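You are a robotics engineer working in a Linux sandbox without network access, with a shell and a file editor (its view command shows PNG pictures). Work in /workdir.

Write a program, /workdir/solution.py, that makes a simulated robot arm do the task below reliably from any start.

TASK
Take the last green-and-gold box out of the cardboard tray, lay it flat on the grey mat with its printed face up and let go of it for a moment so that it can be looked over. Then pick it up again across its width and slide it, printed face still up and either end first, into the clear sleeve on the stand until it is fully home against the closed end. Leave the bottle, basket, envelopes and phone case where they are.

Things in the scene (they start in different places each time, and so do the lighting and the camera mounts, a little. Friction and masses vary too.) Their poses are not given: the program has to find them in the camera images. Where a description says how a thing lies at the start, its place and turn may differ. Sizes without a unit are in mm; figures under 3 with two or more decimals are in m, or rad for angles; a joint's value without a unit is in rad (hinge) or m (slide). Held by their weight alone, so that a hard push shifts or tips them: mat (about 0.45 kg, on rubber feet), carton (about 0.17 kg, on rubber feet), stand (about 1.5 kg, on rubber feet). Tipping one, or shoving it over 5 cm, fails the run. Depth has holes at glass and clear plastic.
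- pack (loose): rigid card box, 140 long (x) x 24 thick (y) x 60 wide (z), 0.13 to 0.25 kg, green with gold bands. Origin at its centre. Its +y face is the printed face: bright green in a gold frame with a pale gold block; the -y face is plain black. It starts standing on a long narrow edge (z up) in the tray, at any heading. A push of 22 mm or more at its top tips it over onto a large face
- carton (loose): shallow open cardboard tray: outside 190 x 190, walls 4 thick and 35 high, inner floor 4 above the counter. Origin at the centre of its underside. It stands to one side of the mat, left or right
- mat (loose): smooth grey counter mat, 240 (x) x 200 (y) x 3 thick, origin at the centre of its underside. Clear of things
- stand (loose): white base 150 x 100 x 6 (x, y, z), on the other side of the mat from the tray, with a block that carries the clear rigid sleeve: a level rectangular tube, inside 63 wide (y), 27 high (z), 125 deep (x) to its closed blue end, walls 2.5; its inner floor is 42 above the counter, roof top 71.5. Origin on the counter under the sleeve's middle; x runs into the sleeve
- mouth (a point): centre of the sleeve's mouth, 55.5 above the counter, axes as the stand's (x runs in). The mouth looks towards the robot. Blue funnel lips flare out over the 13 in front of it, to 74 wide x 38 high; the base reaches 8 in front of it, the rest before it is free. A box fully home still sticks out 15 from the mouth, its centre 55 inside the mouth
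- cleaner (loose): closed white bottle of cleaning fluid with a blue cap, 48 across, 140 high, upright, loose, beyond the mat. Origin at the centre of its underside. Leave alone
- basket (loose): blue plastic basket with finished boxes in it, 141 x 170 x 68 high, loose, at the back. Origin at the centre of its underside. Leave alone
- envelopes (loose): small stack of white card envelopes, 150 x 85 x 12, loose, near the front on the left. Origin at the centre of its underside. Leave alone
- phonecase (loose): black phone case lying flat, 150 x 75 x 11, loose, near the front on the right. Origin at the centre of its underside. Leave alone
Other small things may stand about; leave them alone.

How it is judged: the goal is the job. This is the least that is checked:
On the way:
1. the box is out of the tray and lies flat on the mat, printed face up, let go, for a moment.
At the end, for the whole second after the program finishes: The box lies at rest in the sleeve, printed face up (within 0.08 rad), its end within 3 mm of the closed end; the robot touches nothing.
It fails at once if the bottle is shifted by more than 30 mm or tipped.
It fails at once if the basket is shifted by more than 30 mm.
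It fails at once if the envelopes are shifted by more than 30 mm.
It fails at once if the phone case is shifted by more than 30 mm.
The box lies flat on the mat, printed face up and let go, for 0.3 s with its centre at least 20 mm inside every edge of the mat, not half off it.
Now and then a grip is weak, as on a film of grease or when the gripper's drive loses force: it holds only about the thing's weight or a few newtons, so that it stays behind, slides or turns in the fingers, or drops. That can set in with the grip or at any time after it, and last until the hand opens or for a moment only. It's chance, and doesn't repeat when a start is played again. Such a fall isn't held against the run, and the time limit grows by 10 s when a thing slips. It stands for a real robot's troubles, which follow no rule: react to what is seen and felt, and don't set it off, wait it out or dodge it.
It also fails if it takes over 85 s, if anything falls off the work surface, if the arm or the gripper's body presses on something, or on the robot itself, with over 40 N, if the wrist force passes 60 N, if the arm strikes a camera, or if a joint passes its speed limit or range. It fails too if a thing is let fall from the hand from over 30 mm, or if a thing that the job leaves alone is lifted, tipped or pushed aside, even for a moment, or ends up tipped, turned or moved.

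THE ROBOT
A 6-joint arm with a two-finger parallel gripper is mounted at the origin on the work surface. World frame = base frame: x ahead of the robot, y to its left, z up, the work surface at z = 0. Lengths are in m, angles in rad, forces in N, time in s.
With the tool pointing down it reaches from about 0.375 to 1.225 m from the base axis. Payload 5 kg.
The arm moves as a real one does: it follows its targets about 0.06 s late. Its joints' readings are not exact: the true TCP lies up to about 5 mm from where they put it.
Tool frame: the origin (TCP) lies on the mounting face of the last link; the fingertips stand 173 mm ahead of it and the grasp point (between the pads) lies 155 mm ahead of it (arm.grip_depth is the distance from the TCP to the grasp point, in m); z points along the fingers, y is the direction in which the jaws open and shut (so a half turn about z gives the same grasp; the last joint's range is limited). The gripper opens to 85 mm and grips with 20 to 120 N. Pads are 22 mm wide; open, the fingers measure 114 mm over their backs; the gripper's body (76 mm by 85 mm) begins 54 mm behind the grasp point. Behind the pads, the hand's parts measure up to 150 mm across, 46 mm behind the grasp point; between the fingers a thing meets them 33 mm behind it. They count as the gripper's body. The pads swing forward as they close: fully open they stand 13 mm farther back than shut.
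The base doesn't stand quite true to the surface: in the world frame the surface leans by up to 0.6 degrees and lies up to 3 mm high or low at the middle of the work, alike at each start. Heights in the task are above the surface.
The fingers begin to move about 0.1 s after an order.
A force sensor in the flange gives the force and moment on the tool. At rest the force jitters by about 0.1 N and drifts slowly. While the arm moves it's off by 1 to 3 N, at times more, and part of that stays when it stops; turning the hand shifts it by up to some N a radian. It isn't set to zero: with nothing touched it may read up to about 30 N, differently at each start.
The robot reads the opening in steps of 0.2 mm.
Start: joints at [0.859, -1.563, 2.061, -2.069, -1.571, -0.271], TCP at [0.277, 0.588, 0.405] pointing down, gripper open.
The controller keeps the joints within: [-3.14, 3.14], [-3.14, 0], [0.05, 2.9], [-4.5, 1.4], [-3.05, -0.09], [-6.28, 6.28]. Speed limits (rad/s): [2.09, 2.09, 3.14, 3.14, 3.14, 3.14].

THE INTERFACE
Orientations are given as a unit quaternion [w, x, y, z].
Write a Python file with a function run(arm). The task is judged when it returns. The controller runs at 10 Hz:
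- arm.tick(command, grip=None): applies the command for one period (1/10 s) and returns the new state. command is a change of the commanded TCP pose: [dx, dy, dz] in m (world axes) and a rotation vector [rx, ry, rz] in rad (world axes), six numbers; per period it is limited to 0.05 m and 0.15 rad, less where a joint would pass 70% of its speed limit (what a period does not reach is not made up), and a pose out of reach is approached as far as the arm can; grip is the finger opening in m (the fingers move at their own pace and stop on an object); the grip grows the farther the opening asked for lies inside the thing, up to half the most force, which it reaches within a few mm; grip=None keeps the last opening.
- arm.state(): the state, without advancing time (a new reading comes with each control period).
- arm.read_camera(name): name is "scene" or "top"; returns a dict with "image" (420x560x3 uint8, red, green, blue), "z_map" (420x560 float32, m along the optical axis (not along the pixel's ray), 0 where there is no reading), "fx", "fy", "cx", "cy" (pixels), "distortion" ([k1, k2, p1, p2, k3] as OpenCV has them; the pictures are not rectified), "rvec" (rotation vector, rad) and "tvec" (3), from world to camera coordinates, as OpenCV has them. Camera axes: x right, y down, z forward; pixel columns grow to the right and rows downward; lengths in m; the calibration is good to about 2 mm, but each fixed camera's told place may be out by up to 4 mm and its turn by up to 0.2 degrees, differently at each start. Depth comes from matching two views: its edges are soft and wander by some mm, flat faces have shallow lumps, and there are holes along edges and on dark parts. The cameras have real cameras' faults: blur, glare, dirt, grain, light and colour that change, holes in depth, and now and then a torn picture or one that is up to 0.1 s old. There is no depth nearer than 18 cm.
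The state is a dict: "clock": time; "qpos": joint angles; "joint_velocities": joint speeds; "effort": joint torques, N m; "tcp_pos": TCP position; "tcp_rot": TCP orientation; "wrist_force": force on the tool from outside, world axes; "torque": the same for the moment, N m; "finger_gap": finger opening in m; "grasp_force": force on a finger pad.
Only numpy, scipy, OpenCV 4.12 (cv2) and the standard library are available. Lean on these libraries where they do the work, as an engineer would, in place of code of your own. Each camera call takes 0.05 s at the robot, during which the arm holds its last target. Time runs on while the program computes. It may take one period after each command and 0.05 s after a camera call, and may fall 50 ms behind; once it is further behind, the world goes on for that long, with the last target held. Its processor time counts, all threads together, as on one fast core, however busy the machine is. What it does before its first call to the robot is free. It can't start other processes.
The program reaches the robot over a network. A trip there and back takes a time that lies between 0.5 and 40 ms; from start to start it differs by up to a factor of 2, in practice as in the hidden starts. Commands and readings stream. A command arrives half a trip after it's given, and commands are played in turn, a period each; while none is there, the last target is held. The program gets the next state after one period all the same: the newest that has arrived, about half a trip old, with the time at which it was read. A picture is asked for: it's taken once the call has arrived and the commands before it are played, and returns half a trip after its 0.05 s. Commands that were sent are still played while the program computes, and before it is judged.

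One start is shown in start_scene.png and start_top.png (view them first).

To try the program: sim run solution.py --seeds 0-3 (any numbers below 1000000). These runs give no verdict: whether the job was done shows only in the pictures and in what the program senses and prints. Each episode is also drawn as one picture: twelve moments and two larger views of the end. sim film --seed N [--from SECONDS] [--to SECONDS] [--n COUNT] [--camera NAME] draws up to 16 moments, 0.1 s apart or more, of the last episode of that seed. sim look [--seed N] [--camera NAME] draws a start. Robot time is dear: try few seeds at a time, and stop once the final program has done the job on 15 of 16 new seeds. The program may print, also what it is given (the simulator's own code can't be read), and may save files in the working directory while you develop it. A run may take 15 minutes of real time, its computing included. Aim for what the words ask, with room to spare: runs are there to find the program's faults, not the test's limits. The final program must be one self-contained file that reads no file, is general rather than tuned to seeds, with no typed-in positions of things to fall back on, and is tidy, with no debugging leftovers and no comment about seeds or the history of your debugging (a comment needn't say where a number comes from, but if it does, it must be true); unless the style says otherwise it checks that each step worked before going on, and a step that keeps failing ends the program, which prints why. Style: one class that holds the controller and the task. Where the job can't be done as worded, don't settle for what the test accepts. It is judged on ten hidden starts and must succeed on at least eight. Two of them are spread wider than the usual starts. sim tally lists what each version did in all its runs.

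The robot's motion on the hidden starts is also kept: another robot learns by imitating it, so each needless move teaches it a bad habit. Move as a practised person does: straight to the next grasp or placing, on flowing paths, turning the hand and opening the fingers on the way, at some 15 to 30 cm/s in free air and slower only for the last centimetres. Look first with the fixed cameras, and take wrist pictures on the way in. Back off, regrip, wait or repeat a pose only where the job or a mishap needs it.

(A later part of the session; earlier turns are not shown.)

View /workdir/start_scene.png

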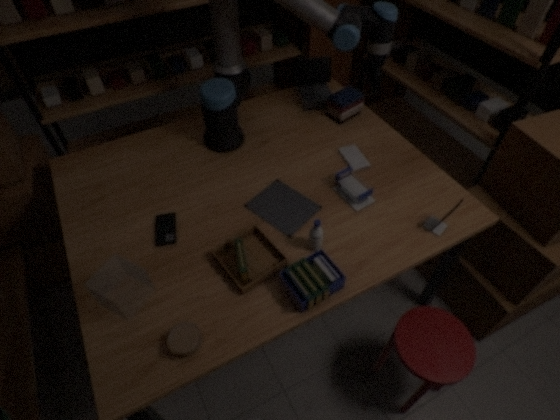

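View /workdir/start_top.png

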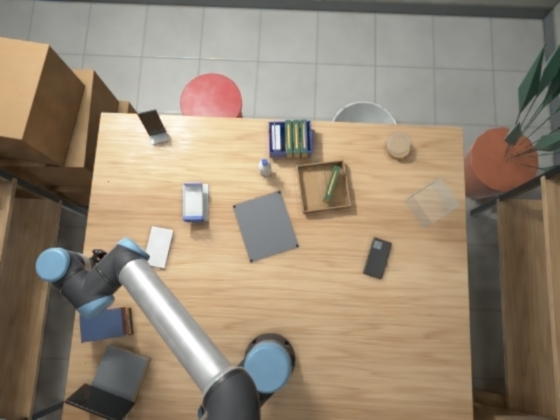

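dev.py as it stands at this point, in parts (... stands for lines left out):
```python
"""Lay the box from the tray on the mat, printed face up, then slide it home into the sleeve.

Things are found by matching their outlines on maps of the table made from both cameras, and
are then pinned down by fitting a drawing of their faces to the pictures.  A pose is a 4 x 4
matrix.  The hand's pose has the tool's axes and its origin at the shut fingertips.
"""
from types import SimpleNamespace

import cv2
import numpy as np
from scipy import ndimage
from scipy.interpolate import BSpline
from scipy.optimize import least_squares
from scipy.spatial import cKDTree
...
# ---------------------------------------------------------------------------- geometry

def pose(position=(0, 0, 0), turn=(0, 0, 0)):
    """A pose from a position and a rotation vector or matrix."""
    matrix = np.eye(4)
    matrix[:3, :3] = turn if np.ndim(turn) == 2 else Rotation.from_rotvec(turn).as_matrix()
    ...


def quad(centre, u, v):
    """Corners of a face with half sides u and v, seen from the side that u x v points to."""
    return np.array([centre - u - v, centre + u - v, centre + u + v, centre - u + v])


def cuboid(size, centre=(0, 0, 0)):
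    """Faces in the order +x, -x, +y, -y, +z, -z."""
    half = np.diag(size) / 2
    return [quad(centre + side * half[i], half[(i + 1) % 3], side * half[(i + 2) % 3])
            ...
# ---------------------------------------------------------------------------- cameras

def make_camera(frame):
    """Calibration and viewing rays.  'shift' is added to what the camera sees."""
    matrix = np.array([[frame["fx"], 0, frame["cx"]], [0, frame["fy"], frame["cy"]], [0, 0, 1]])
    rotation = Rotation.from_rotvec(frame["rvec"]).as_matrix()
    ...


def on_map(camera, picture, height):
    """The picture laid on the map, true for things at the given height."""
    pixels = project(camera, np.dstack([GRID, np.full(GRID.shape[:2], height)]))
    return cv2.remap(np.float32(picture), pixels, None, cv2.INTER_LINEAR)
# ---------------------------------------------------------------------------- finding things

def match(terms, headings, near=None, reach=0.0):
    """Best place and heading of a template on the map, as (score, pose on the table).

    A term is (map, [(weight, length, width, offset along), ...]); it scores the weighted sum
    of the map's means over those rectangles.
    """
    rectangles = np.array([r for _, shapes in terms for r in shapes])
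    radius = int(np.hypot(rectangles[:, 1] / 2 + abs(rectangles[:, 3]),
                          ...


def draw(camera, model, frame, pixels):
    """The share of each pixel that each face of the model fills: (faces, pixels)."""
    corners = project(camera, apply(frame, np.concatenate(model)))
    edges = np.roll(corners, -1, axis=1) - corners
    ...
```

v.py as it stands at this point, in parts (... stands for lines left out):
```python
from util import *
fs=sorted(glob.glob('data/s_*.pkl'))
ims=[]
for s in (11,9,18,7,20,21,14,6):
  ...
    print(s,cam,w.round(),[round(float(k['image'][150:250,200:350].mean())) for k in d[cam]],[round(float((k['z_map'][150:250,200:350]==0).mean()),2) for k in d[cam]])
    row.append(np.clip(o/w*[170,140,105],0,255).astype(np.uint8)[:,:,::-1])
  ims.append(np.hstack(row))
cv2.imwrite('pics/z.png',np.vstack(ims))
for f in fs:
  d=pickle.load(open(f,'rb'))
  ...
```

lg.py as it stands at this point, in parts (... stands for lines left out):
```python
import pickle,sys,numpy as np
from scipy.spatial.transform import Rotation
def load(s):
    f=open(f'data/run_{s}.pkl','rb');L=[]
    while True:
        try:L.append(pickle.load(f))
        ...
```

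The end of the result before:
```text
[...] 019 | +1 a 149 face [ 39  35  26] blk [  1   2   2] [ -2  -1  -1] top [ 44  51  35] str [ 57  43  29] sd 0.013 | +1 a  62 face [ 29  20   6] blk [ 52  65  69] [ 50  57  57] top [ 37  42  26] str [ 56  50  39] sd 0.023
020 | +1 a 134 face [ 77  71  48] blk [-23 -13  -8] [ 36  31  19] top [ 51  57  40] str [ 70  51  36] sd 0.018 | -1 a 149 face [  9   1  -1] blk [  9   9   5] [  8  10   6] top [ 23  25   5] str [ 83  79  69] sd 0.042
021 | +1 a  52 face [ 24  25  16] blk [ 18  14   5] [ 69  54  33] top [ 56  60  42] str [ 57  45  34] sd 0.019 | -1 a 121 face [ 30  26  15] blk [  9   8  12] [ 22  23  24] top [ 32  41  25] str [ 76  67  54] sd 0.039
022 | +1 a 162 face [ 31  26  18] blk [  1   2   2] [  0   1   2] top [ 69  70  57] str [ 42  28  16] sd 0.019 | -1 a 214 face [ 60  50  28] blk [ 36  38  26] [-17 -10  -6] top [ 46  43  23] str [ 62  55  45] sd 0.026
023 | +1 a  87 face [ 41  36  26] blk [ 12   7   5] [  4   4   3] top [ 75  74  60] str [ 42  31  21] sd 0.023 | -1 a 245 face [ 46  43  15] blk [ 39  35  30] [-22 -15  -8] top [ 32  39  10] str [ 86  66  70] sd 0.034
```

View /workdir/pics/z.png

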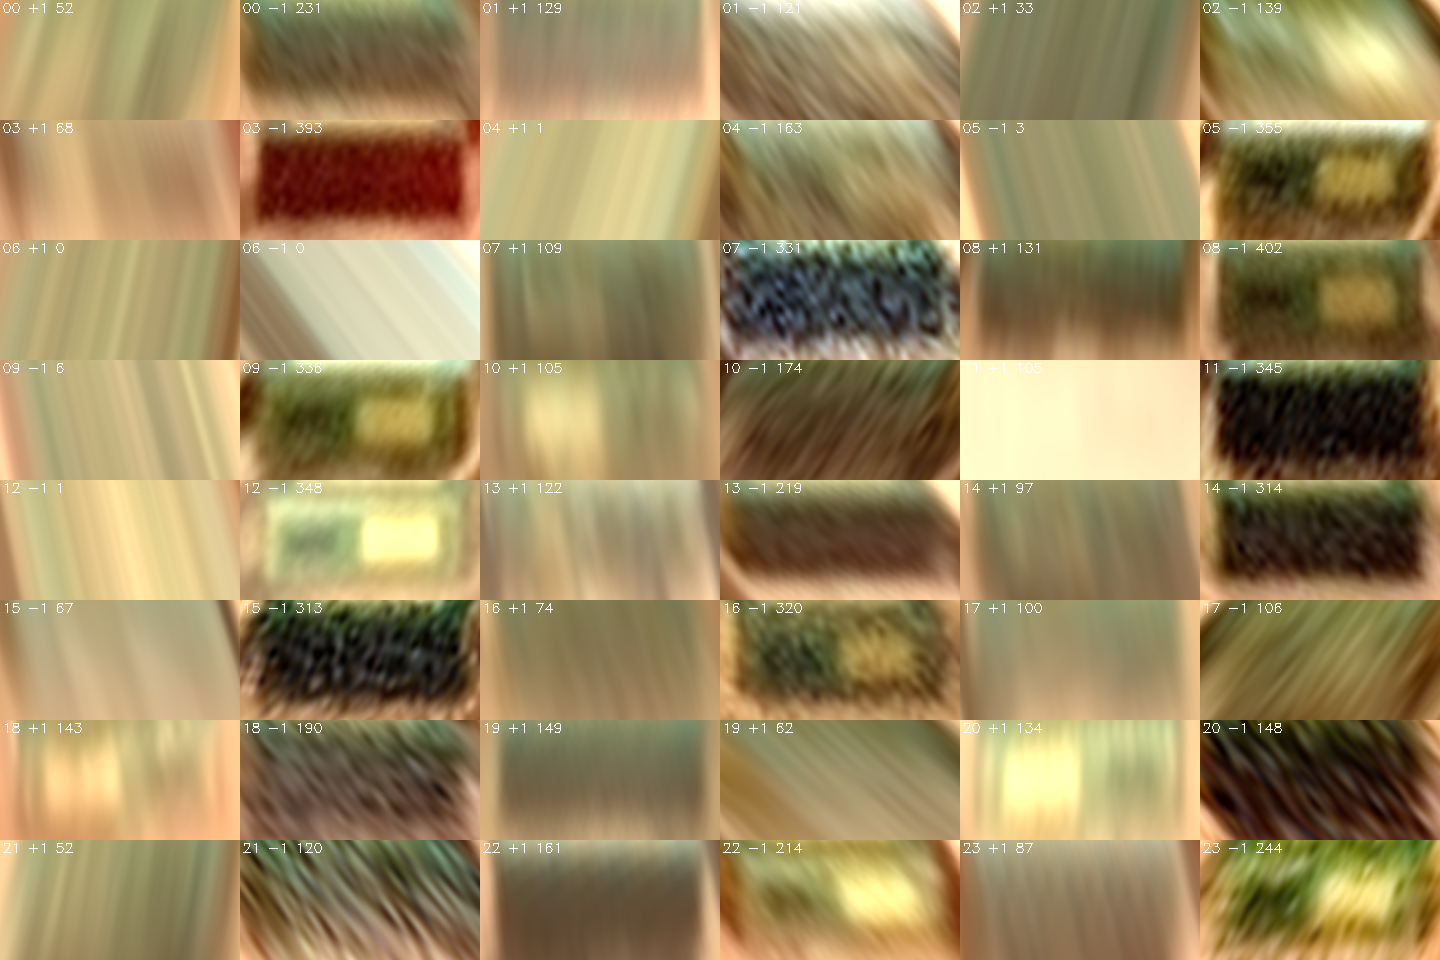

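```bash
cd /workdir; cat > solution.py <<'E'
"""Lay the box from the tray on the mat, printed face up, then slide it home into the sleeve.

Things are found by matching their outlines on maps of the table made from both cameras, and
are then pinned down by fitting a drawing of their faces to the pictures.

The box is gripped across its thickness, stood on the mat leaning past its tipping point and
let down by the opening fingers.  It is then gripped across its width near its rear end, slid
into the sleeve as far as the fingers allow, and pushed home with the fingertips.

Units are m, rad, N and s.  A pose is a 4 x 4 matrix.  The hand's pose has the tool's axes and
its origin at the shut fingertips.
"""
from collections import Counter
from itertools import product
from types import SimpleNamespace

import cv2
import numpy as np
from scipy.interpolate import BSpline
from scipy.optimize import least_squares
from scipy.spatial import cKDTree
from scipy.spatial.transform import Rotation

cv2.setNumThreads(1)

X, Y, Z = np.eye(3)

# The things.
LENGTH, THICKNESS, WIDTH = BOX = np.array([0.140, 0.024, 0.060])
MAT = np.array([0.240, 0.200, 0.003])
TRAY, TRAY_WALL, TRAY_FLOOR = 0.190, 0.035, 0.004
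MOUTH = np.array([-0.0625, 0.0, 0.0555])    # in the stand's frame
SLEEVE, LIPS = 0.125, 0.013                 # how far they reach behind and before the mouth

# The robot.
PERIOD = 0.1
FINGERTIPS = 0.173                          # ahead of the TCP
SENSOR = 0.273                              # behind the fingertips: moments are read about it
PAD = 0.022
WIDE_OPEN = 0.085
SHOULDER_HEIGHT, WRIST_OFFSET, WRIST_LINK, FLANGE_LINK = 0.181, 0.174, 0.120, 0.117
TIGHTEST_FOLD = 0.21                        # least distance from shoulder to wrist

# How the job is done.
CRUISE = 0.28
MARGIN = 0.018                              # kept from other things in free air
HOVER = 0.018                               # the box is lowered by feel from this height
TIP_OVER = np.radians(36)                   # the box's lean when it is let down
LEAN = np.radians(13)                       # of the hand, so that the top camera sees the box
REAR_GRIP = 0.040                           # behind the box's centre
STAND_OFF = 0.022                           # of the box from the lips, for the last look
TRIES = 4

# The map of the table: rows run along x and columns along y.
CELL = 0.004
GRID = np.stack(np.meshgrid(np.arange(0.2, 1.1, CELL), np.arange(-0.7, 0.7, CELL),
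                            indexing="ij"), axis=-1)
WOOD = np.float32([1.0, 0.82, 0.62])        # pictures are balanced to give the table this colour
BLUR = 0.9                                  # of the pictures, in pixels
# Brightness counts for less than hue when faces are fitted, because shadows have edges too.
OPPONENT = np.float32([[0.25, 0.25, 0.25], [0.7, 0.0, -0.7], [-0.5, 1.0, -0.5]])


# -------------------------------------------------------------------------------- geometry

def pose(position=(0, 0, 0), turn=(0, 0, 0)):
    """A pose from a position and a rotation vector or matrix."""
    matrix = np.eye(4)
    matrix[:3, :3] = turn if np.ndim(turn) == 2 else cv2.Rodrigues(np.array(turn, float))[0]
    matrix[:3, 3] = position
    return matrix


def pose_xy(position, x, y):
    return pose(position, np.column_stack([x, y, np.cross(x, y)]))


def apply(frame, points):
    return np.asarray(points) @ frame[:3, :3].T + frame[:3, 3]


def within(frame, points):
    return (np.asarray(points) - frame[:3, 3]) @ frame[:3, :3]


def moved(frame, shift=(0, 0, 0), turn=(0, 0, 0), about=None):
    """The pose turned about a point (its origin by default) and shifted, in world axes."""
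    about = frame[:3, 3] if about is None else about
    return pose(about + shift, turn) @ pose(-about) @ frame


def turn_between(start, end):
    return Rotation.from_matrix(end[:3, :3] @ start[:3, :3].T).as_rotvec()


def unit(vector):
    return vector / np.linalg.norm(vector)


def beyond(value, band):
    return value - np.clip(value, -band, band)


def quad(centre, u, v):
    """Corners of a face with half sides u and v, seen from the side that u x v points to."""
    return np.array([centre - u - v, centre + u - v, centre + u + v, centre - u + v])


def cuboid(size, centre=(0, 0, 0)):
    """Faces in the order +x, -x, +y, -y, +z, -z."""
    half = np.diag(size) / 2
    return [quad(centre + side * half[i], half[(i + 1) % 3], side * half[(i + 2) % 3])
            for i in range(3) for side in (1, -1)]


def lattice(xs, ys, zs):
    return np.array(list(product(xs, ys, zs)))


def box_model():
    """Both large faces get the print, with its block at either end: the fit shows which is true."""
    stripes = [quad(side * WIDTH / 2 * Z, 0.050 * X, side * 0.003 * Y) for side in (1, -1)]
    panels = [quad(side * THICKNESS / 2 * Y, 0.064 * X, -side * 0.024 * Z) for side in (1, -1)]
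    blocks = [quad(side * THICKNESS / 2 * Y + end * 0.028 * X, 0.025 * X, -side * 0.015 * Z)
              for side in (1, -1) for end in (1, -1)]
    return [np.array(layer) for layer in (cuboid(BOX), stripes + panels, blocks)]


def stand_model():
    def rim(x, y, z):
        return MOUTH + np.array([[x, -y, -z], [x, y, -z], [x, y, z], [x, -y, z]])

    inner, outer = rim(0, 0.0325, 0.0145), rim(-LIPS, 0.038, 0.020)
    lips = [np.array([inner[i], outer[i], outer[i - 1], inner[i - 1]]) for i in range(4)]
    base = cuboid([0.150, 0.100, 0.006], [0.0045, 0, 0.003])
    block = cuboid([0.120, 0.062, 0.036], [0.0025, 0, 0.024])
    tube = cuboid([SLEEVE, 0.068, 0.032], MOUTH[2] * Z)
    end = cuboid([0.003, 0.068, 0.032], MOUTH + (SLEEVE + 0.0015) * X)
    layers = base[4:5], block, tube[2:5], end, lips, [lip[::-1] for lip in lips]
    return [np.array(layer) for layer in layers]


# A model is a list of layers of faces; each layer hides those before it.
BOX_MODEL = box_model()
BLOCKS = {1: np.s_[10:12], -1: np.s_[12:14]}    # their faces on the box's +y and -y side
STAND_MODEL = stand_model()
MAT_MODEL = [np.array([quad(MAT[2] * Z, MAT[0] / 2 * X, MAT[1] / 2 * Y)])]
CORNERS = lattice(*np.outer(BOX, [-0.5, 0.5]))
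HALF_TURN = pose(turn=np.pi * Z)

# Shapes for keeping clear, as rows of a ball's centre and radius.
BOX_BALLS = np.c_[lattice(np.linspace(-0.058, 0.058, 5), [0], [-0.018, 0.018]), np.full(10, 0.016)]


def hand_balls(gap):
    half = gap / 2
    finger = np.array([[0, half + 0.006, -0.014, 0.013], [0, half + 0.012, -0.038, 0.018],
                       [0, half / 4 + 0.038, -0.072, 0.027]])
    body = [[0, 0, -0.085, 0.036]] + [[0, 0, -back, 0.05] for back in (0.12, 0.16, 0.2, 0.25)]
    return np.vstack([finger, finger * [1, -1, 1, 1], body])


def carried(frame, balls):
    return np.c_[apply(frame, balls[:, :3]), balls[:, 3]]


def fold(hand):
    """Distance from the shoulder to the first wrist joint."""
    wrist = apply(hand, -(FINGERTIPS + FLANGE_LINK) * Z)
    pan = (np.arctan2(wrist[1], wrist[0])
           - np.arcsin(min(WRIST_OFFSET / np.hypot(*wrist[:2]), 1)))
    sideways = np.array([-np.sin(pan), np.cos(pan), 0])
    return np.linalg.norm(wrist - WRIST_OFFSET * sideways - SHOULDER_HEIGHT * Z
                          - WRIST_LINK * unit(np.cross(hand[:3, 2], sideways)))


def curve(start, via, goal, turning, count):
    """Poses along a spline; the hand turns over the given shares of its length."""
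    control = np.array([start[:3, 3], *via, goal[:3, 3]])
    degree = min(3, len(control) - 1)
    knots = np.r_[[0] * degree, np.linspace(0, 1, len(control) - degree + 1), [1] * degree]
    points = BSpline(knots, control, degree)(np.linspace(0, 1, count))
    distance = np.r_[0, np.cumsum(np.linalg.norm(np.diff(points, axis=0), axis=1) + 1e-7)]
    share = np.interp(distance / distance[-1], turning, (0, 1))
    turns = np.outer(share ** 2 * (3 - 2 * share), turn_between(start, goal))
    return SimpleNamespace(points=points, distance=distance, turns=turns)


# -------------------------------------------------------------------------------- cameras

def make_camera(frame):
    """Calibration and viewing rays.  'shift' is added to what the camera sees."""
    matrix = np.array([[frame["fx"], 0, frame["cx"]], [0, frame["fy"], frame["cy"]], [0, 0, 1]])
    distortion = np.asarray(frame["distortion"], float)
    rotation = Rotation.from_rotvec(frame["rvec"]).as_matrix()
    rows, columns = frame["z_map"].shape
    pixels = np.float32(np.dstack(np.meshgrid(range(columns), range(rows))))
    flat = cv2.undistortPoints(pixels.reshape(-1, 1, 2), matrix, distortion)
    rays = cv2.convertPointsToHomogeneous(flat).reshape(rows, columns, 3) @ np.float32(rotation)
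    return SimpleNamespace(matrix=matrix, distortion=distortion, rays=rays, rotation=rotation,
                           origin=-rotation.T @ frame["tvec"], shift=np.zeros(3),
                           table=None, backdrop=None)


def project(camera, points):
    local = (points - camera.shift - camera.origin) @ camera.rotation.T
    flat = local[..., :2] / local[..., 2:]
    k1, k2, _, _, k3 = camera.distortion
    r2 = flat[..., :1] ** 2 + flat[..., 1:] ** 2
    flat = flat * (1 + r2 * (k1 + r2 * (k2 + r2 * k3)))
    return np.float32(flat * np.diag(camera.matrix)[:2] + camera.matrix[:2, 2])


def make_view(camera, frames, balls):
    """Merge pictures of a still scene.  Pixels of the arm and of the balls count as hidden."""
    images = np.array([frame["image"] for frame in frames])
    depths = np.array([frame["z_map"] for frame in frames])
    count = (depths > 0).sum(0, dtype=np.float32)
    depth = depths.sum(0) / np.where(count > 0, count, np.float32(np.nan))
    points = camera.rays * depth[..., None] + np.float32(camera.origin + camera.shift)
    heights = points[..., 2]
    if camera.table is None:
        camera.table = np.flatnonzero((abs(heights) < 0.025) & (points[..., 0] > 0.25)
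                                      & (abs(points[..., 1]) < 0.6))[::7]
    table = camera.table[abs(heights.flat[camera.table]) < 0.03]
    heights -= np.median(heights.flat[table])
    gain = WOOD / np.median(images.reshape(len(frames), -1, 3)[:, table].mean(0), axis=0)
    hidden = cv2.dilate(np.uint8(heights > 0.2), np.ones((7, 7)))
    for ball in balls:
        size = ball[3] * camera.matrix[0, 0] / np.linalg.norm(ball[:3] - camera.origin)
        cv2.circle(hidden, np.int32(np.rint(project(camera, ball[:3]))).tolist(), round(size), 1, -1)
    return SimpleNamespace(camera=camera, images=images, gain=np.float32(gain), points=points,
                           heights=heights, hidden=hidden > 0)


def colours(view):
    return view.images.mean(0, dtype=np.float32) * view.gain


def on_map(camera, picture, height):
    """The picture laid on the map, true for things at the given height."""
    pixels = project(camera, np.dstack([GRID, np.full(GRID.shape[:2], height)]))
    return cv2.remap(np.float32(picture), pixels, None, cv2.INTER_LINEAR)


def hue_map(views, hue, height):
    """How clearly each cell is "green", "blue" or "grey", from 0 to 1."""
    maps = []
    for view in views:
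        smooth = cv2.GaussianBlur(on_map(view.camera, colours(view), height), (0, 0), 0.8)
        red, green, blue = cv2.split(smooth / (smooth.mean(-1, keepdims=True) + 0.1))
        maps.append({"green": (green - np.maximum(red, blue)) * 5 + 0.5,
                     "blue": (blue - np.maximum(red, green)) * 4 - 0.5,
                     "grey": (blue - red) * 3 + 1.1}[hue])
    return np.clip(maps, 0, 1).mean(0)


def height_map(view):
    """The height of each cell, nan where the camera does not see it."""
    points = view.points[(view.heights > -0.05) & ~view.hidden]
    cells = np.rint((points[:, :2] - GRID[0, 0]) / CELL).astype(int)
    inside = ((cells >= 0) & (cells < GRID.shape[:2])).all(1)
    tops = np.full(GRID.shape[:2], -1, np.float32)
    np.maximum.at(tops, tuple(cells[inside].T), points[inside, 2])
    tops = np.where(tops > -1, tops, cv2.dilate(tops, np.ones((2, 2))))
    return np.where(tops > -1, tops, np.nan)


def merged(maps):
    """The mean of the maps that have a reading, 0 where none has."""
    return np.nansum(maps, axis=0) / np.maximum(np.isfinite(maps).sum(0), 1)


def footprint(frame, length, width):
    """The cells under a rectangle."""
    local = (GRID - frame[:2, 3]) @ unit(frame[:2, 0]), (GRID - frame[:2, 3]) @ unit(
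        np.cross(Z, frame[:3, 0])[:2])
    return (abs(local[0]) < length / 2) & (abs(local[1]) < width / 2)


# -------------------------------------------------------------------------------- finding things

def match(terms, headings, near=None, reach=0.0):
    """Best place and heading of a template on the map, as (score, pose on the table).

    A term is (map, [(weight, length, width, offset along), ...]); it scores the weighted sum
    of the map's means over those rectangles.
    """
    rectangles = np.array([rectangle for _, shapes in terms for rectangle in shapes])
    radius = int(np.hypot(rectangles[:, 1] / 2 + abs(rectangles[:, 3]),
                          rectangles[:, 2] / 2).max() / CELL) + 1
    rows, columns = np.mgrid[-radius:radius + 1, -radius:radius + 1] * CELL
    allowed = np.ones(GRID.shape[:2], bool)
    if near is not None:
        allowed = np.linalg.norm(GRID - near[:2], axis=-1) < reach
    window = tuple(slice(max(cells.min() - radius, 0), cells.max() + radius)
                   for cells in np.nonzero(allowed))
    best = (-np.inf, None)
    for heading in headings:
        along = rows * np.cos(heading) + columns * np.sin(heading)
        across = columns * np.cos(heading) - rows * np.sin(heading)
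        score = np.where(allowed[window], 0, -np.inf)
        for evidence, shapes in terms:
            kernel = 0
            for weight, length, width, offset in shapes:
                inside = (np.clip((length / 2 - abs(along - offset)) / CELL + 0.5, 0, 1)
                          * np.clip((width / 2 - abs(across)) / CELL + 0.5, 0, 1))
                kernel = kernel + weight * inside / inside.sum()
            score += cv2.filter2D(np.float32(evidence[window]), -1, np.float32(kernel),
                                  borderType=cv2.BORDER_CONSTANT)
        cell = np.unravel_index(score.argmax(), score.shape)
        if score[cell] > best[0]:
            best = (score[cell], pose([*GRID[window][cell], 0], heading * Z))
    return best


def ring(weight, length, width, margin):
    """Template for the mean over a margin around a rectangle."""
    inner, outer = length * width, (length + 2 * margin) * (width + 2 * margin)
    return [(-weight * inner / (outer - inner), length, width, 0),
            (weight * outer / (outer - inner), length + 2 * margin, width + 2 * margin, 0)]


def island(length, width, margin):
    """Template for a rectangle that stands out from its margin."""
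    return [(1, length, width, 0)] + ring(-1, length, width, margin)


def draw(camera, model, frame, pixels):
    """The share of each pixel that each face of the model fills: (faces, pixels)."""
    corners = project(camera, apply(frame, np.concatenate(model)))
    edges = np.roll(corners, -1, axis=1) - corners
    facing = edges[:, 0, 0] * edges[:, 1, 1] < edges[:, 0, 1] * edges[:, 1, 0]
    corners, edges = corners[facing], edges[facing]
    normals = edges[..., ::-1] * np.float32([1, -1]) * (0.8 / BLUR)
    normals /= np.linalg.norm(edges, axis=-1, keepdims=True) + 1e-6
    steps = np.tanh(normals @ pixels.T - (normals * corners).sum(-1, keepdims=True)) / 2
    shares = np.zeros((len(facing), len(pixels)), np.float32)
    shares[facing] = (np.maximum(steps[:, 0] + steps[:, 2], 0)
                      * np.maximum(steps[:, 1] + steps[:, 3], 0))
    first = 0
    for layer in model:
        shares[:first] *= np.maximum(1 - shares[first:first + len(layer)].sum(0), 0)
        first += len(layer)
    return shares


def make_patches(views, model, frames, margin):
    """For each camera that sees it, the pixels on and around a model in any of these poses."""
    corners = np.concatenate([apply(frame, np.concatenate(model)).reshape(-1, 3) for frame in frames])
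    patches = []
    for view in views:
        mask = np.zeros(view.hidden.shape, np.uint8)
        outline = np.int32(np.rint(cv2.convexHull(project(view.camera, corners))))
        if len(model) > 1:
            cv2.fillConvexPoly(mask, outline, 1)
        cv2.polylines(mask, [outline], True, 1, 2 * margin)
        rows, columns = np.nonzero(mask)
        clear = ~(view.hidden[rows, columns]
                  | (view.heights[rows, columns] > corners[:, 2].max() + 0.03))
        if clear.mean() < 0.3:
            continue
        rows, columns = rows[clear], columns[clear]
        samples = np.float32(view.images[:, rows, columns])
        samples *= samples.mean() / samples.mean((1, 2), keepdims=True)
        pixels = np.float32(np.c_[columns, rows])
        spread = (pixels - pixels.min(0)) / np.maximum(np.ptp(pixels, axis=0), 1) * 3
        hats = np.maximum(1 - abs(spread.T[:, None] - np.arange(4, dtype=np.float32)[:, None]), 0)
        ground = (hats[0][:, None] * hats[1]).reshape(16, -1)
        if view.camera.backdrop is not None:
            ground = np.vstack([ground, view.camera.backdrop[rows, columns].T])
        patches.append(SimpleNamespace(camera=view.camera, pixels=pixels, ground=ground,
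                                       values=np.median(samples, axis=0) * view.gain @ OPPONENT.T,
                                       weights=np.ones(len(rows), np.float32)))
    return patches


def paint(patch, model, frame):
    """Give the faces and the background the colours that best explain the patch.

    Returns the misfit of each pixel, and the brightness and area of each face.
    """
    shares = draw(patch.camera, model, frame, patch.pixels)
    basis = np.vstack([shares, patch.ground * np.maximum(1 - shares.sum(0), 0)]) * patch.weights
    values = (patch.values - patch.values.mean(0)) * patch.weights[:, None]
    colour = np.linalg.solve(basis @ basis.T + 0.02 * np.eye(len(basis)), basis @ values)
    return values - basis.T @ np.float32(colour), colour[:len(shares), 0], shares.sum(1)


def freedoms(shifts=(), turns=()):
    """Ways in which a fit may move a pose, each sized to move its faces by about 1 mm."""
    return np.array([[*(0.001 * axis), 0, 0, 0] for axis in shifts]
                    + [[0, 0, 0, *(0.015 * axis)] for axis in turns])


ON_TABLE = freedoms([X, Y], [Z])


def fit(views, model, frame, ways, margins=(6, 4)):
    """Refine a pose in the given ways, so that the model explains the pictures best."""
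    for margin in margins:
        patches = make_patches(views, model, [frame], margin)
        if not patches:
            break
        for patch in patches:
            error = np.linalg.norm(paint(patch, model, frame)[0], axis=1)
            patch.scale = np.sqrt(np.mean(error ** 2)) + 0.01
            patch.weights = 1 / np.sqrt(1 + (error / (2 * patch.scale)) ** 2)

        # The amounts count from 100, so that the solver's relative steps are of a useful size.
        def varied(amounts, start=frame):
            return moved(start, *np.split((amounts - 100) @ ways, 2))

        def misfit(amounts, patches=patches):
            trial = varied(amounts)
            return np.concatenate([paint(p, model, trial)[0].ravel() / p.scale for p in patches])

        frame = varied(least_squares(misfit, np.full(len(ways), 100.0), method="lm", x_scale=1.0,
                                     diff_step=1e-3, xtol=1e-3, ftol=1e-3, max_nfev=8).x)
    return frame


def support(views, boxes):
    """For each pose of the box, the share of the background's misfit that it explains."""
    patches = make_patches(views, BOX_MODEL, boxes, 4)
    if not patches:
        return np.zeros(len(boxes))
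    errors = np.array([[np.mean(paint(patch, BOX_MODEL, box)[0] ** 2) for patch in patches]
                       for box in [pose(), *boxes]]) + 1e-5
    return 1 - np.exp(np.log(errors[1:] / errors[0]).mean(1))


def print_evidence(views, box):
    """From 1, the box's +y face is the printed one, to -1; 0 when neither face shows.

    The printed face is much brighter at its block than at its other end; the black one is even.
    """
    evidence = 0.0
    for patch in make_patches(views, BOX_MODEL, [box], 4):
        _, brightness, area = paint(patch, BOX_MODEL, box)
        haze = np.clip(np.ptp(np.percentile(patch.values[:, 0], [3, 97])) / 0.25, 0.2, 1)
        for side, blocks in BLOCKS.items():
            contrast = np.ptp(brightness[blocks]) / haze
            evidence += side * np.clip(contrast / 0.065 - 1, -1, 1) * min(area[blocks].min() / 60, 1) ** 2
    return np.clip(evidence, -1, 1)


# -------------------------------------------------------------------------------- the robot

class BoxPacker:
    """The controller and the task.  A step that goes wrong raises RuntimeError."""

    def __init__(self, arm):
        self.arm = arm
        self.state = arm.state()
        self.hand = self.measured_hand()    # as commanded
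        self.speed = 0.0
        self.cameras = {}
        self.mat = self.tray = self.stand = None
        self.obstacles = None               # points on the things to keep clear of
        self.bare = None                    # each camera's height map without the box
        self.box = None                     # where it was last seen; +y is taken to be printed
        self.held = None                    # its pose in the hand
        self.span = 0.0                     # its size between the jaws
        self.shown = False                  # it has lain on the mat, printed face up

    # ---------------------------------------------------------------- moving

    def measured_hand(self):
        turn = Rotation.from_quat(self.state["tcp_rot"], scalar_first=True).as_matrix()
        return pose(self.state["tcp_pos"], turn) @ pose(FINGERTIPS * Z)

    def step(self, target, grip=None):
        """Command a pose for one period, and see that a held box is still there."""
        shift = apply(target, -FINGERTIPS * Z) - apply(self.hand, -FINGERTIPS * Z)
        self.state = self.arm.tick(np.r_[shift, turn_between(self.hand, target)], grip)
        self.speed = np.linalg.norm(target[:3, 3] - self.hand[:3, 3]) / PERIOD
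        self.hand = target
        if self.held is not None:
            self.box = self.hand @ self.held
            if self.state["finger_gap"] < self.span - 0.0045 and self.state["grasp_force"] < 3:
                self.held = None
                raise RuntimeError("the box slipped out of the fingers")

    def glide(self, goal, via=(), turning=(0, 1), grip=None, arrive=0.0):
        """Follow a spline, speeding up and slowing down smoothly; stop at a knock."""
        path = curve(self.hand, via, goal, turning, 120)
        gone, left = path.distance, path.distance[-1] - path.distance
        twist = np.linalg.norm(np.gradient(path.turns, gone, axis=0), axis=1)
        speed = np.minimum.reduce([np.full(len(gone), CRUISE), 1.1 / (twist + 1e-6),
                                   np.sqrt(self.speed ** 2 + 2 * 0.7 * gone),
                                   np.sqrt(arrive ** 2 + 2 * 0.35 * left)])
        clock = np.r_[0, np.cumsum(2 * np.diff(gone) / (speed[1:] + speed[:-1]))]
        start, force = self.hand, self.state["wrist_force"]
        for moment in np.linspace(0, clock[-1], int(np.ceil(clock[-1] / PERIOD)) + 1)[1:]:
            point, turn = np.split(np.array([np.interp(moment, clock, column)
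                                             for column in np.c_[path.points, path.turns].T]), 2)
            before = self.hand
            self.step(moved(start, point - start[:3, 3], turn), grip)
            load = self.state["wrist_force"] - force
            if np.linalg.norm(load) > 15 and load @ (self.hand[:3, 3] - before[:3, 3]) < 0:
                self.step(moved(self.measured_hand(), 0.003 * unit(load)))
                raise RuntimeError("the hand knocked against something")
            force = force + 0.3 * load

    def clearance(self, points, rotations, balls):
        """The least distance of the balls from the obstacles, for each pose of the hand."""
        centres = points[:, None] + np.einsum("nij,kj->nki", rotations, balls[:, :3])
        distance = self.obstacles.query(centres, distance_upper_bound=0.09)[0]
        return np.minimum(distance - balls[:, 3], 2 * MARGIN).min(1)

    def shape(self, gap):
        balls = hand_balls(gap)
        return balls if self.held is None else np.vstack([balls, carried(self.held, BOX_BALLS)])

    def strain(self, hand, gap):
        """A cost, in m, for a pose that is close to an obstacle or folds the arm too tightly."""
        room = self.clearance(hand[None, :3, 3], hand[None, :3, :3], hand_balls(gap))[0]
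        return 20 * max(MARGIN - room, 0) + 20 * max(TIGHTEST_FOLD + 0.005 - fold(hand), 0)

    def travel(self, goal, leave, enter, turning=(0.1, 0.85), grip=None, arrive=0.0):
        """Go by the shortest curve that keeps clear.  Its ends point along 'leave' and 'enter'."""
        first, last = self.hand[:3, 3] + leave, goal[:3, 3] + enter
        aside = unit(np.cross(Z, last - first) + 1e-6 * X)
        balls = self.shape(max(grip or 0, self.state["finger_gap"]))
        best = (np.inf, None)
        for rise, side in product((0, 0.04, 0.09, 0.16), (0, 0.05, -0.05, 0.11, -0.11)):
            detour = rise * Z + side * aside
            via = [first + rise / 2 * Z, (2 * first + last) / 3 + detour,
                   (first + 2 * last) / 3 + detour, last + rise / 2 * Z * (enter[2] > 0)]
            path = curve(self.hand, via, goal, turning, 36)
            if path.distance[-1] >= best[0]:
                continue
            rotations = Rotation.from_rotvec(path.turns).as_matrix() @ self.hand[:3, :3]
            room = self.clearance(path.points, rotations, balls)
            wanted = np.minimum.reduce([np.full(len(room), MARGIN), room[0] + 0.1 * path.distance,
                                        room[-1] + 0.1 * (path.distance[-1] - path.distance)])
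            tightest = min(map(fold, map(pose, path.points[::4], rotations[::4])))
            cost = (path.distance[-1] + 30 * max((wanted - room).max(), 0)
                    + 30 * max(min(TIGHTEST_FOLD, fold(self.hand), fold(goal)) - tightest, 0))
            if cost < best[0]:
                best = (cost, via)
        self.glide(goal, best[1], turning, grip, arrive)

    def press(self, direction, distance, slow_from, speed, limit):
        """Move straight until the resistance passes the limit; returns the distance to there."""
        start, rest = self.hand, self.state["wrist_force"]
        gone = 0.0
        while gone < distance:
            gone += PERIOD * np.clip(4 * (slow_from - gone), 0.012, min(speed, self.speed + 0.04))
            self.step(moved(start, gone * direction))
            resistance = (rest - self.state["wrist_force"]) @ direction
            if resistance > limit:
                gone = (self.measured_hand()[:3, 3] - start[:3, 3]) @ direction
                return gone
        return None

    # ---------------------------------------------------------------- gripping

    def open(self, gap):
        self.held = None
        for _ in range(10):
            self.step(self.hand, gap)
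            if self.state["finger_gap"] > gap - 0.016:
                return
        raise RuntimeError("the fingers do not open")

    def close(self, span, squeeze):
        """Grip the box.  The pads swing forward under load, so the hand draws back as it grows."""
        for _ in range(8):
            self.step(self.hand, span)
            if self.state["finger_gap"] < span + 0.016:
                break
        for bite in np.arange(0.001, squeeze + 1e-6, 0.001):
            self.step(moved(self.hand, -0.0004 * self.hand[:3, 2]), span - bite)
        self.step(self.hand)
        if abs(self.state["finger_gap"] - span) > 0.004 or self.state["grasp_force"] < 1:
            raise RuntimeError("the fingers did not close on the box")
        self.span = span
        self.held = np.linalg.inv(self.hand) @ self.box
        self.centre_held()

    def centre_held(self):
        """Take the box to be where the jaws force it: square to them and midway between them."""
        across = self.held[:3, 1 if self.span == THICKNESS else 2]
        self.held = moved(self.held, -self.held[1, 3] * Y, np.cross(across, Y) * np.sign(across[1]))

    def grasp(self, box, along=0.0, lean=0.0, end=1):
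        """The hand's pose to grip the box from above, leaning and shifted away from one end."""
        flat = abs(box[2, 1]) > abs(box[2, 2])
        up = box[:3, 1 if flat else 2]
        up, forward = up * np.sign(up[2]), box[:3, 0] * end
        tips = (PAD / 2 * np.sin(lean) - 0.0065) if flat else WIDTH / 2 - 0.018
        hand = pose_xy(box[:3, 3] - along * forward + tips * up, forward, np.cross(forward, up))
        hand = moved(hand, turn=lean * hand[:3, 1]) @ pose(0.005 * flat * Z)
        return min(hand, hand @ HALF_TURN, key=self.turn_to)

    def turn_to(self, hand):
        return np.linalg.norm(turn_between(self.hand, hand))

    def pick(self, hand, span, squeeze):
        """Go to a grasp, opening the fingers on the way, and grip the box."""
        gap = min(span + 0.036, WIDE_OPEN)
        distance = np.linalg.norm(hand[:3, 3] - self.hand[:3, 3])
        enter = -min(0.1, 0.6 * distance) * hand[:3, 2]
        if distance < 0.08 and self.turn_to(hand) < 0.3:
            self.glide(hand, [hand[:3, 3] + enter], (0, 0.6), gap)
        else:
            self.travel(hand, 0.03 * Z * (self.hand[2, 3] < 0.1), enter, (0, 0.75), gap)
        self.close(span, squeeze)

    def hover(self, box):
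        """Carry the held box to just above a pose."""
        goal = moved(box @ np.linalg.inv(self.held), HOVER * Z)
        rise = 0.075 if self.in_tray() else 0.03
        self.travel(goal, rise * Z, 0.03 * Z, (0.2, 0.95))

    def set_down(self, height=HOVER):
        """Lower the held box until it stands on something, and let go."""
        if self.press(-Z, height + 0.012, height - 0.003, 0.025, 3.0) is None:
            raise RuntimeError("the box did not touch down")
        self.step(self.measured_hand(), WIDE_OPEN)
        self.open(WIDE_OPEN)

    # ---------------------------------------------------------------- looking

    def look(self, count=3):
        self.step(self.hand)
        hides = carried(self.hand, hand_balls(self.state["finger_gap"]))
        if self.stand is not None:
            lip = lattice([-0.006], np.linspace(-0.034, 0.034, 8), [0.017]) + MOUTH
            hides = np.vstack([hides, carried(self.stand, np.c_[lip, np.full(8, 0.011)])])
        frames = {name: [self.arm.read_camera(name) for _ in range(count)]
                  for name in ("scene", "top")}
        self.cameras = self.cameras or {name: make_camera(frames[name][0]) for name in frames}
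        return [make_view(self.cameras[name], frames[name], hides) for name in frames]

    def survey(self):
        """Find the mat, the stand, the box, the tray and whatever else stands on the table."""
        views = self.look(4)
        low = np.mean([on_map(view.camera, ~(abs(view.heights) > 0.025), 0) for view in views], 0)
        score, mat = match([(hue_map(views, "grey", 0) * low, island(*MAT[:2], 0.016))],
                           np.radians(np.arange(0, 180, 7.5)))
        if score < 0.25:
            raise RuntimeError("the mat is not to be seen")
        # The cameras' errors of place are evened out by making them agree about the mat.
        mats = [fit([view], MAT_MODEL, mat, ON_TABLE, (7, 5, 4)) for view in views]
        self.mat = moved(mats[0], (mats[1] - mats[0])[:3, 3] / 2, turn_between(*mats) / 2)
        for view, mat in zip(views, mats):
            view.camera.shift = (self.mat - mat)[:3, 3]
            view.points += np.float32(view.camera.shift)

        holes = np.minimum(*[on_map(view.camera, np.isnan(view.heights), 0.06) for view in views])
        ends = [(0.5, 0.014, 0.07, -0.069), (0.5, 0.014, 0.07, 0.064), (-1, 0.1, 0.06, 0)]
        score, stand = match([(holes, island(0.11, 0.066, 0.016)),
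                              (hue_map(views, "blue", 0.068), ends)],
                             np.radians(np.arange(-72, 73, 8)), self.mat[:3, 3], 0.6)
        if score < 0.45:
            raise RuntimeError("the sleeve is not to be seen")
        self.stand = fit(views, STAND_MODEL, stand, ON_TABLE)

        maps = np.array([height_map(view) for view in views])
        heights = merged(maps)
        ridge = np.clip(heights / 0.055, 0, 1) - np.clip((heights - 0.08) / 0.02, 0, 1)
        score, box = match([(ridge + hue_map(views, "green", 0.064) / 2,
                             island(LENGTH, THICKNESS, 0.024))],
                           np.radians(np.arange(0, 180, 7.5)), self.mat[:3, 3], 0.6)
        if score < 0.35:
            raise RuntimeError("the box is not to be seen")
        self.box = fit(views, BOX_MODEL, moved(box, (TRAY_FLOOR + WIDTH / 2) * Z), ON_TABLE)
        if print_evidence(views, self.box) < 0:
            self.box = self.box @ HALF_TURN

        under_box = footprint(self.box, LENGTH + 0.03, THICKNESS + 0.036)
        self.bare = np.where(under_box, TRAY_FLOOR, maps)
        walls = np.clip(merged(self.bare) / 0.025, 0, 1)
        shade = np.mean([on_map(view.camera, colours(view)[..., 1], TRAY_WALL / 2) for view in views], 0)
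        self.tray = match([(walls, ring(1, TRAY - 0.016, TRAY - 0.016, 0.012)),
                           (-shade, island(TRAY, TRAY, 0.012))],
                          np.radians(np.arange(0, 90, 5)), self.box[:3, 3], 0.08)[1]
        self.map_obstacles()
        for view in views:
            backdrop = cv2.GaussianBlur(colours(view), (0, 0), 0.5)
            blot = np.zeros(view.hidden.shape, np.uint8)
            outline = cv2.convexHull(project(view.camera, apply(self.box, CORNERS * [1.1, 1.6, 1.2])))
            cv2.fillConvexPoly(blot, np.int32(outline), 1)
            backdrop[blot > 0] = np.median(backdrop[cv2.dilate(blot, np.ones((9, 9))) > blot], axis=0)
            view.camera.backdrop = backdrop - WOOD

    def map_obstacles(self):
        """Columns where both cameras see something tall, and the known shapes of tray and stand."""
        heights = cv2.medianBlur(np.float32(np.nan_to_num(np.fmin(*self.bare))), 3)
        heights[footprint(self.stand, 0.19, 0.12) & (heights < 0.09)] = 0
        tall = cv2.dilate(np.where(heights > 0.045, heights * 1.1, 0), np.ones((3, 3)))[::2, ::2]
        points = [np.c_[GRID[::2, ::2][tall > drop + 0.02], tall[tall > drop + 0.02] - drop]
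                  for drop in np.arange(0, 0.2, 0.012)]
        side, levels = np.linspace(-TRAY / 2, TRAY / 2, 25), (0.01, 0.022, TRAY_WALL)
        points += [apply(self.tray, lattice(side, side[[0, -1]], levels)),
                   apply(self.tray, lattice(side[[0, -1]], side, levels)),
                   apply(self.stand, lattice(np.linspace(MOUTH[0] - LIPS, 0.07, 16),
                                             np.linspace(-0.039, 0.039, 9), np.linspace(0.01, 0.076, 7)))]
        self.obstacles = cKDTree(np.vstack(points))

    def in_tray(self):
        return abs(within(self.tray, self.box[:3, 3])[:2]).max() < TRAY / 2 + 0.03

    def on_mat(self):
        return (abs(within(self.mat, self.box[:3, 3])[:2]) < MAT[:2] / 2 - 0.035).all()

    def on_edge(self):
        return abs(self.box[2, 2]) > abs(self.box[2, 1])

    def see_lying(self, expected):
        """Look at a box that was just let go; search for it if it is not as expected."""
        views = self.look()
        box = fit(views, BOX_MODEL, expected, ON_TABLE, (8, 5, 4))
        score, evidence = support(views, [box])[0], print_evidence(views, box)
        LOG('lying', score, evidence, within(expected, box[:3, 3]) * 1e3, np.degrees(turn_between(expected, box)))
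        if score < 0.3 or evidence < 0.3:
            self.find_box()
        else:
            self.box = box

    def find_box(self):
        raise SystemExit('search')

    # ---------------------------------------------------------------- the task

    def rear_grasp(self, box):
        """The grasp for the sleeve, leaning as far as the arm's reach allows there and here."""
        end = 1 if box[:3, 0] @ self.stand[:3, 0] > 0 else -1
        ready = self.in_line(-LIPS - STAND_OFF, end)
        for lean in LEAN * np.linspace(1, -0.5, 7):
            hand = self.grasp(box, REAR_GRIP, lean, end)
            if min(fold(hand), fold(self.grasp(ready, REAR_GRIP, lean, end))) > TIGHTEST_FOLD:
                break
        return hand

    def in_line(self, depth, end=1):
        """The box's pose on the sleeve's axis with its front this far inside the mouth."""
        return self.stand @ pose_xy(MOUTH + (depth - LENGTH / 2) * X, end * X, Z)

    def spots(self, heading):
        """Poses of the box lying printed face up well inside the mat, each with a cost."""
        for offset in lattice(np.linspace(-0.06, 0.06, 9), np.linspace(-0.045, 0.045, 7), [0]):
            box = pose_xy(apply(self.mat, offset + (MAT[2] + THICKNESS / 2) * Z), heading, Z)
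            overhang = (abs(within(self.mat, apply(box, CORNERS))[:, :2]) - MAT[:2] / 2).max()
            if overhang < -0.005:
                yield box, np.linalg.norm(offset) + 3 * max(overhang + 0.02, 0)

    def plan_lay(self):
        """Where the held box shall lie, and its leaning pose to fall there from."""
        options = []
        for end in (1, -1):
            for lying, cost in self.spots(end * self.stand[:3, 0]):
                top = self.held[:3, 2] @ -Z > 0
                fall = lying[:3, 2] * (1 if top else -1)
                pivot = lying[:3, 3] - WIDTH / 2 * fall - THICKNESS / 2 * Z
                leaning = moved(lying, turn=(np.pi / 2 - TIP_OVER) * np.cross(fall, Z), about=pivot)
                hand = leaning @ np.linalg.inv(self.held)
                options.append((cost + 0.1 * self.turn_to(hand), lying, leaning, hand, end))
        best = (np.inf,)
        for cost, lying, leaning, hand, end in sorted(options, key=lambda option: option[0]):
            if cost < best[0]:
                cost += (self.strain(hand, WIDE_OPEN)
                         + self.strain(self.grasp(lying, REAR_GRIP, LEAN, end), WIDE_OPEN) / 4)
                best = min(best, (cost, lying, leaning), key=lambda option: option[0])
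        return best[1:]

    def lay_flat(self):
        """Take the box standing on its edge to the mat and let it down printed face up."""
        self.pick(min((self.grasp(self.box, along) for along in (0, 0.015, -0.015, 0.03, -0.03)),
                      key=lambda hand: self.strain(hand, 0.06)), THICKNESS, 0.002)
        lying, leaning = self.plan_lay()
        self.hover(leaning)
        views = self.look()
        seen = fit(views, BOX_MODEL, self.box, freedoms([X, Y]), (7, 4))
        evidence = print_evidence(views, seen)
        LOG('hover', support(views, [seen]), evidence, (seen - self.box)[:3, 3] * 1e3)
        if evidence < -0.2:
            self.held = self.held @ HALF_TURN
            lying, leaning = self.plan_lay()
            self.travel(moved(leaning @ np.linalg.inv(self.held), HOVER * Z), 0.01 * Z, 0.01 * Z, (0, 1))
        self.set_down()
        self.box = lying
        above = self.rear_grasp(lying) @ pose(-0.055 * Z)
        self.travel(above, -0.03 * self.hand[:3, 2], 0.005 * Z, (0.1, 1))
        self.see_lying(lying)

    def insert(self):
        """Take the lying box by its rear and slide it into the sleeve as far as the fingers go."""
        self.pick(self.rear_grasp(self.box), WIDTH, 0.004)
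        axis = self.stand[:3, 0]
        end = 1 if self.box[:3, 0] @ axis > 0 else -1
        ready = self.in_line(-LIPS - STAND_OFF, end)
        self.travel(ready @ np.linalg.inv(self.held), 0.04 * Z, -0.025 * axis, (0.1, 0.8))
        views = self.look()
        seen = fit(views, BOX_MODEL, self.box, freedoms([X, Y, Z], [self.hand[:3, 1]]), (7, 4))
        error = (seen - ready)[:3, 3] @ self.stand[:3, :3]
        LOG('ready', support(views, [seen]), print_evidence(views, seen), error * 1e3,
            np.degrees(turn_between(ready, seen) @ self.stand[:3, :3]))
        seen = fit(views, BOX_MODEL, self.box, freedoms([X, Y]), (7, 4))
        error = (seen - ready)[:3, 3] @ self.stand[:3, :3]
        LOG('level', support(views, [seen]), error * 1e3)
        self.held = np.linalg.inv(self.hand) @ seen
        self.slide_in()
        self.push_home()

    def depth(self):
        """How far the box's front is inside the mouth."""
        return within(self.stand, self.box[:3, 3])[0] - MOUTH[0] + LENGTH / 2

    def slide_in(self):
        """Advance along the sleeve, giving way to its walls, until the fingers near the lips."""
        axes = self.stand[:3, :3]
        self.box = self.hand @ self.held
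        aside = -within(self.stand, self.box[:3, 3])[1]
        lead = (self.box[:3, 3] - self.hand[:3, 3]) @ axes[:, 0] + LENGTH / 2
        last = lead - LIPS - PAD / 2 - 0.010
        self.state = self.arm.state()
        force, torque = self.state["wrist_force"], self.state["torque"]
        start=self.hand
        while self.depth() < last - 1e-4:
            depth = self.depth()
            load = (self.state["wrist_force"] - force) @ axes
            moment = (self.state["torque"] - torque) @ axes
            if load[0] < -8:
                raise RuntimeError("the box is blocked in the sleeve")
            # The moment gives the sideways force with much less noise than the force reading.
            middle = apply(self.stand, MOUTH + depth / 2 * X)
            lever = (middle - apply(self.hand, -SENSOR * Z)) @ axes
            load[1] = -moment[0] / lever[2]
            twist = moment[2] - lever[0] * load[1]
            pace = np.interp(depth, [-LIPS - 0.014, -LIPS - 0.002, 0.004, 0.02, last - 0.015, last],
                             [0.06, 0.025, 0.025, 0.075, 0.075, 0.025])
            pace = min(pace * np.interp(load[0], [-8, -3], [0.1, 1]), self.speed + 0.03)
            sidestep, aside = np.clip(aside, -0.003, 0.003), beyond(aside, 0.003)
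            shift = [min(pace * PERIOD, last - depth),
                     sidestep + np.clip(0.0003 * beyond(load[1], 0.4), -0.001, 0.001),
                     np.clip(0.0002 * beyond(load[2], 1.2), -0.001, 0.001)]
            yaw = np.clip(0.03 * beyond(twist, 0.05), -0.004, 0.004)
            self.step(moved(self.hand, axes @ shift, yaw * Z, middle))
            PEAK.append(np.r_[load,twist])
        LOG('slid', (self.hand-start)[:3,3]@axes*1e3, np.degrees(turn_between(start,self.hand)[2]), 'peak', abs(np.array(PEAK)).max(0))

    def see_in_sleeve(self):
        """Find how far in the box is."""
        views = self.look()
        boxes = [self.in_line(depth) for depth in np.arange(-0.02, SLEEVE + 0.01, 0.008)]
        box = fit(views, BOX_MODEL, boxes[np.argmax(support(views, boxes))],
                  freedoms([self.stand[:3, 0]]), (4,))
        before=self.depth()
        self.box = box
        LOG('sleeve', support(views, [box]), print_evidence(views, box), before*1e3, self.depth()*1e3)

    def push_home(self):
        """Let go, bring the fingertips behind the box and push until it meets the closed end."""
        axis = self.stand[:3, 0]
        self.see_in_sleeve()
        self.open(WIDTH + 0.018)
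        rear = self.depth() - LENGTH
        behind = self.grasp(self.in_line(0), 0, LEAN)
        behind[:3, 3] = apply(self.stand, MOUTH + (rear - PAD / 2 - 0.008) * X - 0.006 * Z)
        behind[:3, 3] += within(self.stand, self.hand[:3, 3])[1] * self.stand[:3, 1]
        self.glide(behind)
        for _ in range(3):
            self.step(self.hand, 0.022)
        left = SLEEVE - self.depth() + 0.008
        gone = self.press(axis, left + 0.012, left - 0.005, 0.06, 5.0)
        LOG('push', left*1e3, gone and gone*1e3)
        self.glide(moved(self.hand, -0.04 * axis + 0.03 * Z), [self.hand[:3, 3] - 0.025 * axis])
        self.see_in_sleeve()

    def run(self):
        self.survey()
        self.lay_flat()
        self.insert()

PEAK=[]
def LOG(*a):
    np.set_printoptions(precision=2,suppress=True)
    print(*[round(float(x),2) if isinstance(x,(float,np.floating)) else x for x in a])

def run(arm):
    BoxPacker(arm).run()
E
cat > rec.py <<'E'

import pickle as _pk, time as _tm, traceback as _tb, os as _os
class _Rec:
    def __init__(s,a):
        s.a=a;s.grip_depth=a.grip_depth;s.extra=None;s.MotionError=a.MotionError;s.n=0
        s.d='data/r_%d'%int(_tm.time()*1e4);_os.mkdir(s.d);print(s.d);s.f=open(s.d+'/log','wb')
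    def put(s,*x): _pk.dump(x,s.f);s.f.flush()
    def state(s):
        st=s.a.state();s.put('state',st);return st
    def tick(s,c,grip=None):
        st=s.a.tick(c,grip);s.put('tick',st,np.array(c),grip);return st
    def read_camera(s,n):
        f=s.a.read_camera(n);s.n+=1;_pk.dump(f,open(s.d+'/%d'%s.n,'wb'));s.put('cam',n,s.n);return f
def _wrap(name):
    f=getattr(BoxPacker,name)
    def g(s,*a,**k):
        s.arm.put('mark',name,{k:getattr(s,k) for k in ('hand','box','held','stand','mat','tray','span')});return f(s,*a,**k)
    setattr(BoxPacker,name,g)
for _n in 'look pick close hover set_down slide_in push_home press find_box lay_flat insert'.split(): _wrap(_n)
_run=run
def run(arm):
    r=_Rec(arm)
    try: _run(r)
    except BaseException: print(_tb.format_exc())
E
cat > go.sh <<'E'
#!/bin/bash
cat solution.py $2 rec.py > dev.py
sim run dev.py --seeds $1 > last.txt 2>&1; grep -v -e "data/r_" -e printed: -e drawn last.txt
awk '/^seed/{s=$2;sub(":","",s)} /^ *data\/r_[0-9]+$/{print s,$1}' last.txt | while read s f; do rm -rf data/run_$s; mv $f data/run_$s; done
E
sed -i "s#data/run_{s}.pkl#data/run_{s}/log#" lg.py
cat > t3.py <<'E'
# offline: survey + planning against a kinematic stand-in
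import pickle,glob,time,sys
exec(open('solution.py').read())
class Fake:
    def __init__(s,d): s.d=d;s.st=dict(d['state']);s.i=0
    def state(s): return s.st
    def tick(s,c,grip=None): return s.st
    def read_camera(s,n): s.i+=1;return s.d[n][s.i%4]
ims=[]
for f in sorted(glob.glob('data/s_*.pkl')):
    r=BoxPacker(Fake(pickle.load(open(f,'rb'))));t=time.process_time();r.survey();t=time.process_time()-t
    cam=r.cameras['top'];im=np.clip((cam.backdrop+WOOD)*170,0,255).astype(np.uint8)[:,:,::-1];im=cv2.resize(im,None,fx=2,fy=2)
    P=lambda p:np.int32(project(cam,np.array(p))*2+.5)
    for p in P(r.obstacles.data[::3]): im[min(p[1],839),np.clip(p[0],0,1119)]=(0,0,255)
    paths=[]
    def glide(goal,via=(),turning=(0,1),grip=None,arrive=0):
        p=curve(r.hand,via,goal,turning,40);R=Rotation.from_rotvec(p.turns).as_matrix()@r.hand[:3,:3]
        paths.append('[%.2f z%.0f c%.0f f%.0f t%.0f]'%(p.distance[-1],p.points[:,2].max()*1e3,r.clearance(p.points,R,r.shape(grip or r.span)).min()*1e3,min(map(fold,map(pose,p.points,R)))*1e3,np.degrees(r.turn_to(goal))))
        cv2.polylines(im,[P(p.points)],False,(0,255,0));r.hand=goal
        if r.held is not None:r.box=goal@r.held
    r.glide=glide
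    def close(span,sq): r.span=span;r.held=np.linalg.inv(r.hand)@r.box;r.state['finger_gap']=span
    r.close=close
    t1=time.process_time()
    r.pick(r.grasp(r.box),THICKNESS,0);t2=time.process_time();ly,le=r.plan_lay();t3=time.process_time();r.hover(le);t4=time.process_time()
    cv2.polylines(im,[cv2.convexHull(P(apply(ly,CORNERS)))],True,(255,0,0))
    r.held=None;r.box=ly;r.state['finger_gap']=.085;r.travel(r.rear_grasp(ly)@pose(-.055*Z),-.03*r.hand[:3,2],.005*Z,(.1,1))
    r.pick(r.rear_grasp(ly),WIDTH,0);lean=np.degrees(np.arccos(-r.hand[2,2]));ax=r.stand[:3,0]
    r.travel(r.in_line(-LIPS-STAND_OFF,np.sign(ly[:3,0]@ax))@np.linalg.inv(r.held),.04*Z,-.025*ax,(.1,.8))
    print(f[7:10],'%.2f %.2f %.2f %.2f'%(t,t2-t1,t3-t2,t4-t3),'lean %.0f'%lean,*paths)
    ims.append(im[220:620,300:800])
cv2.imwrite('pics/z.png',np.vstack([np.hstack(ims[i:i+4]) for i in range(0,20,4)]))
E
python3 t3.py
```

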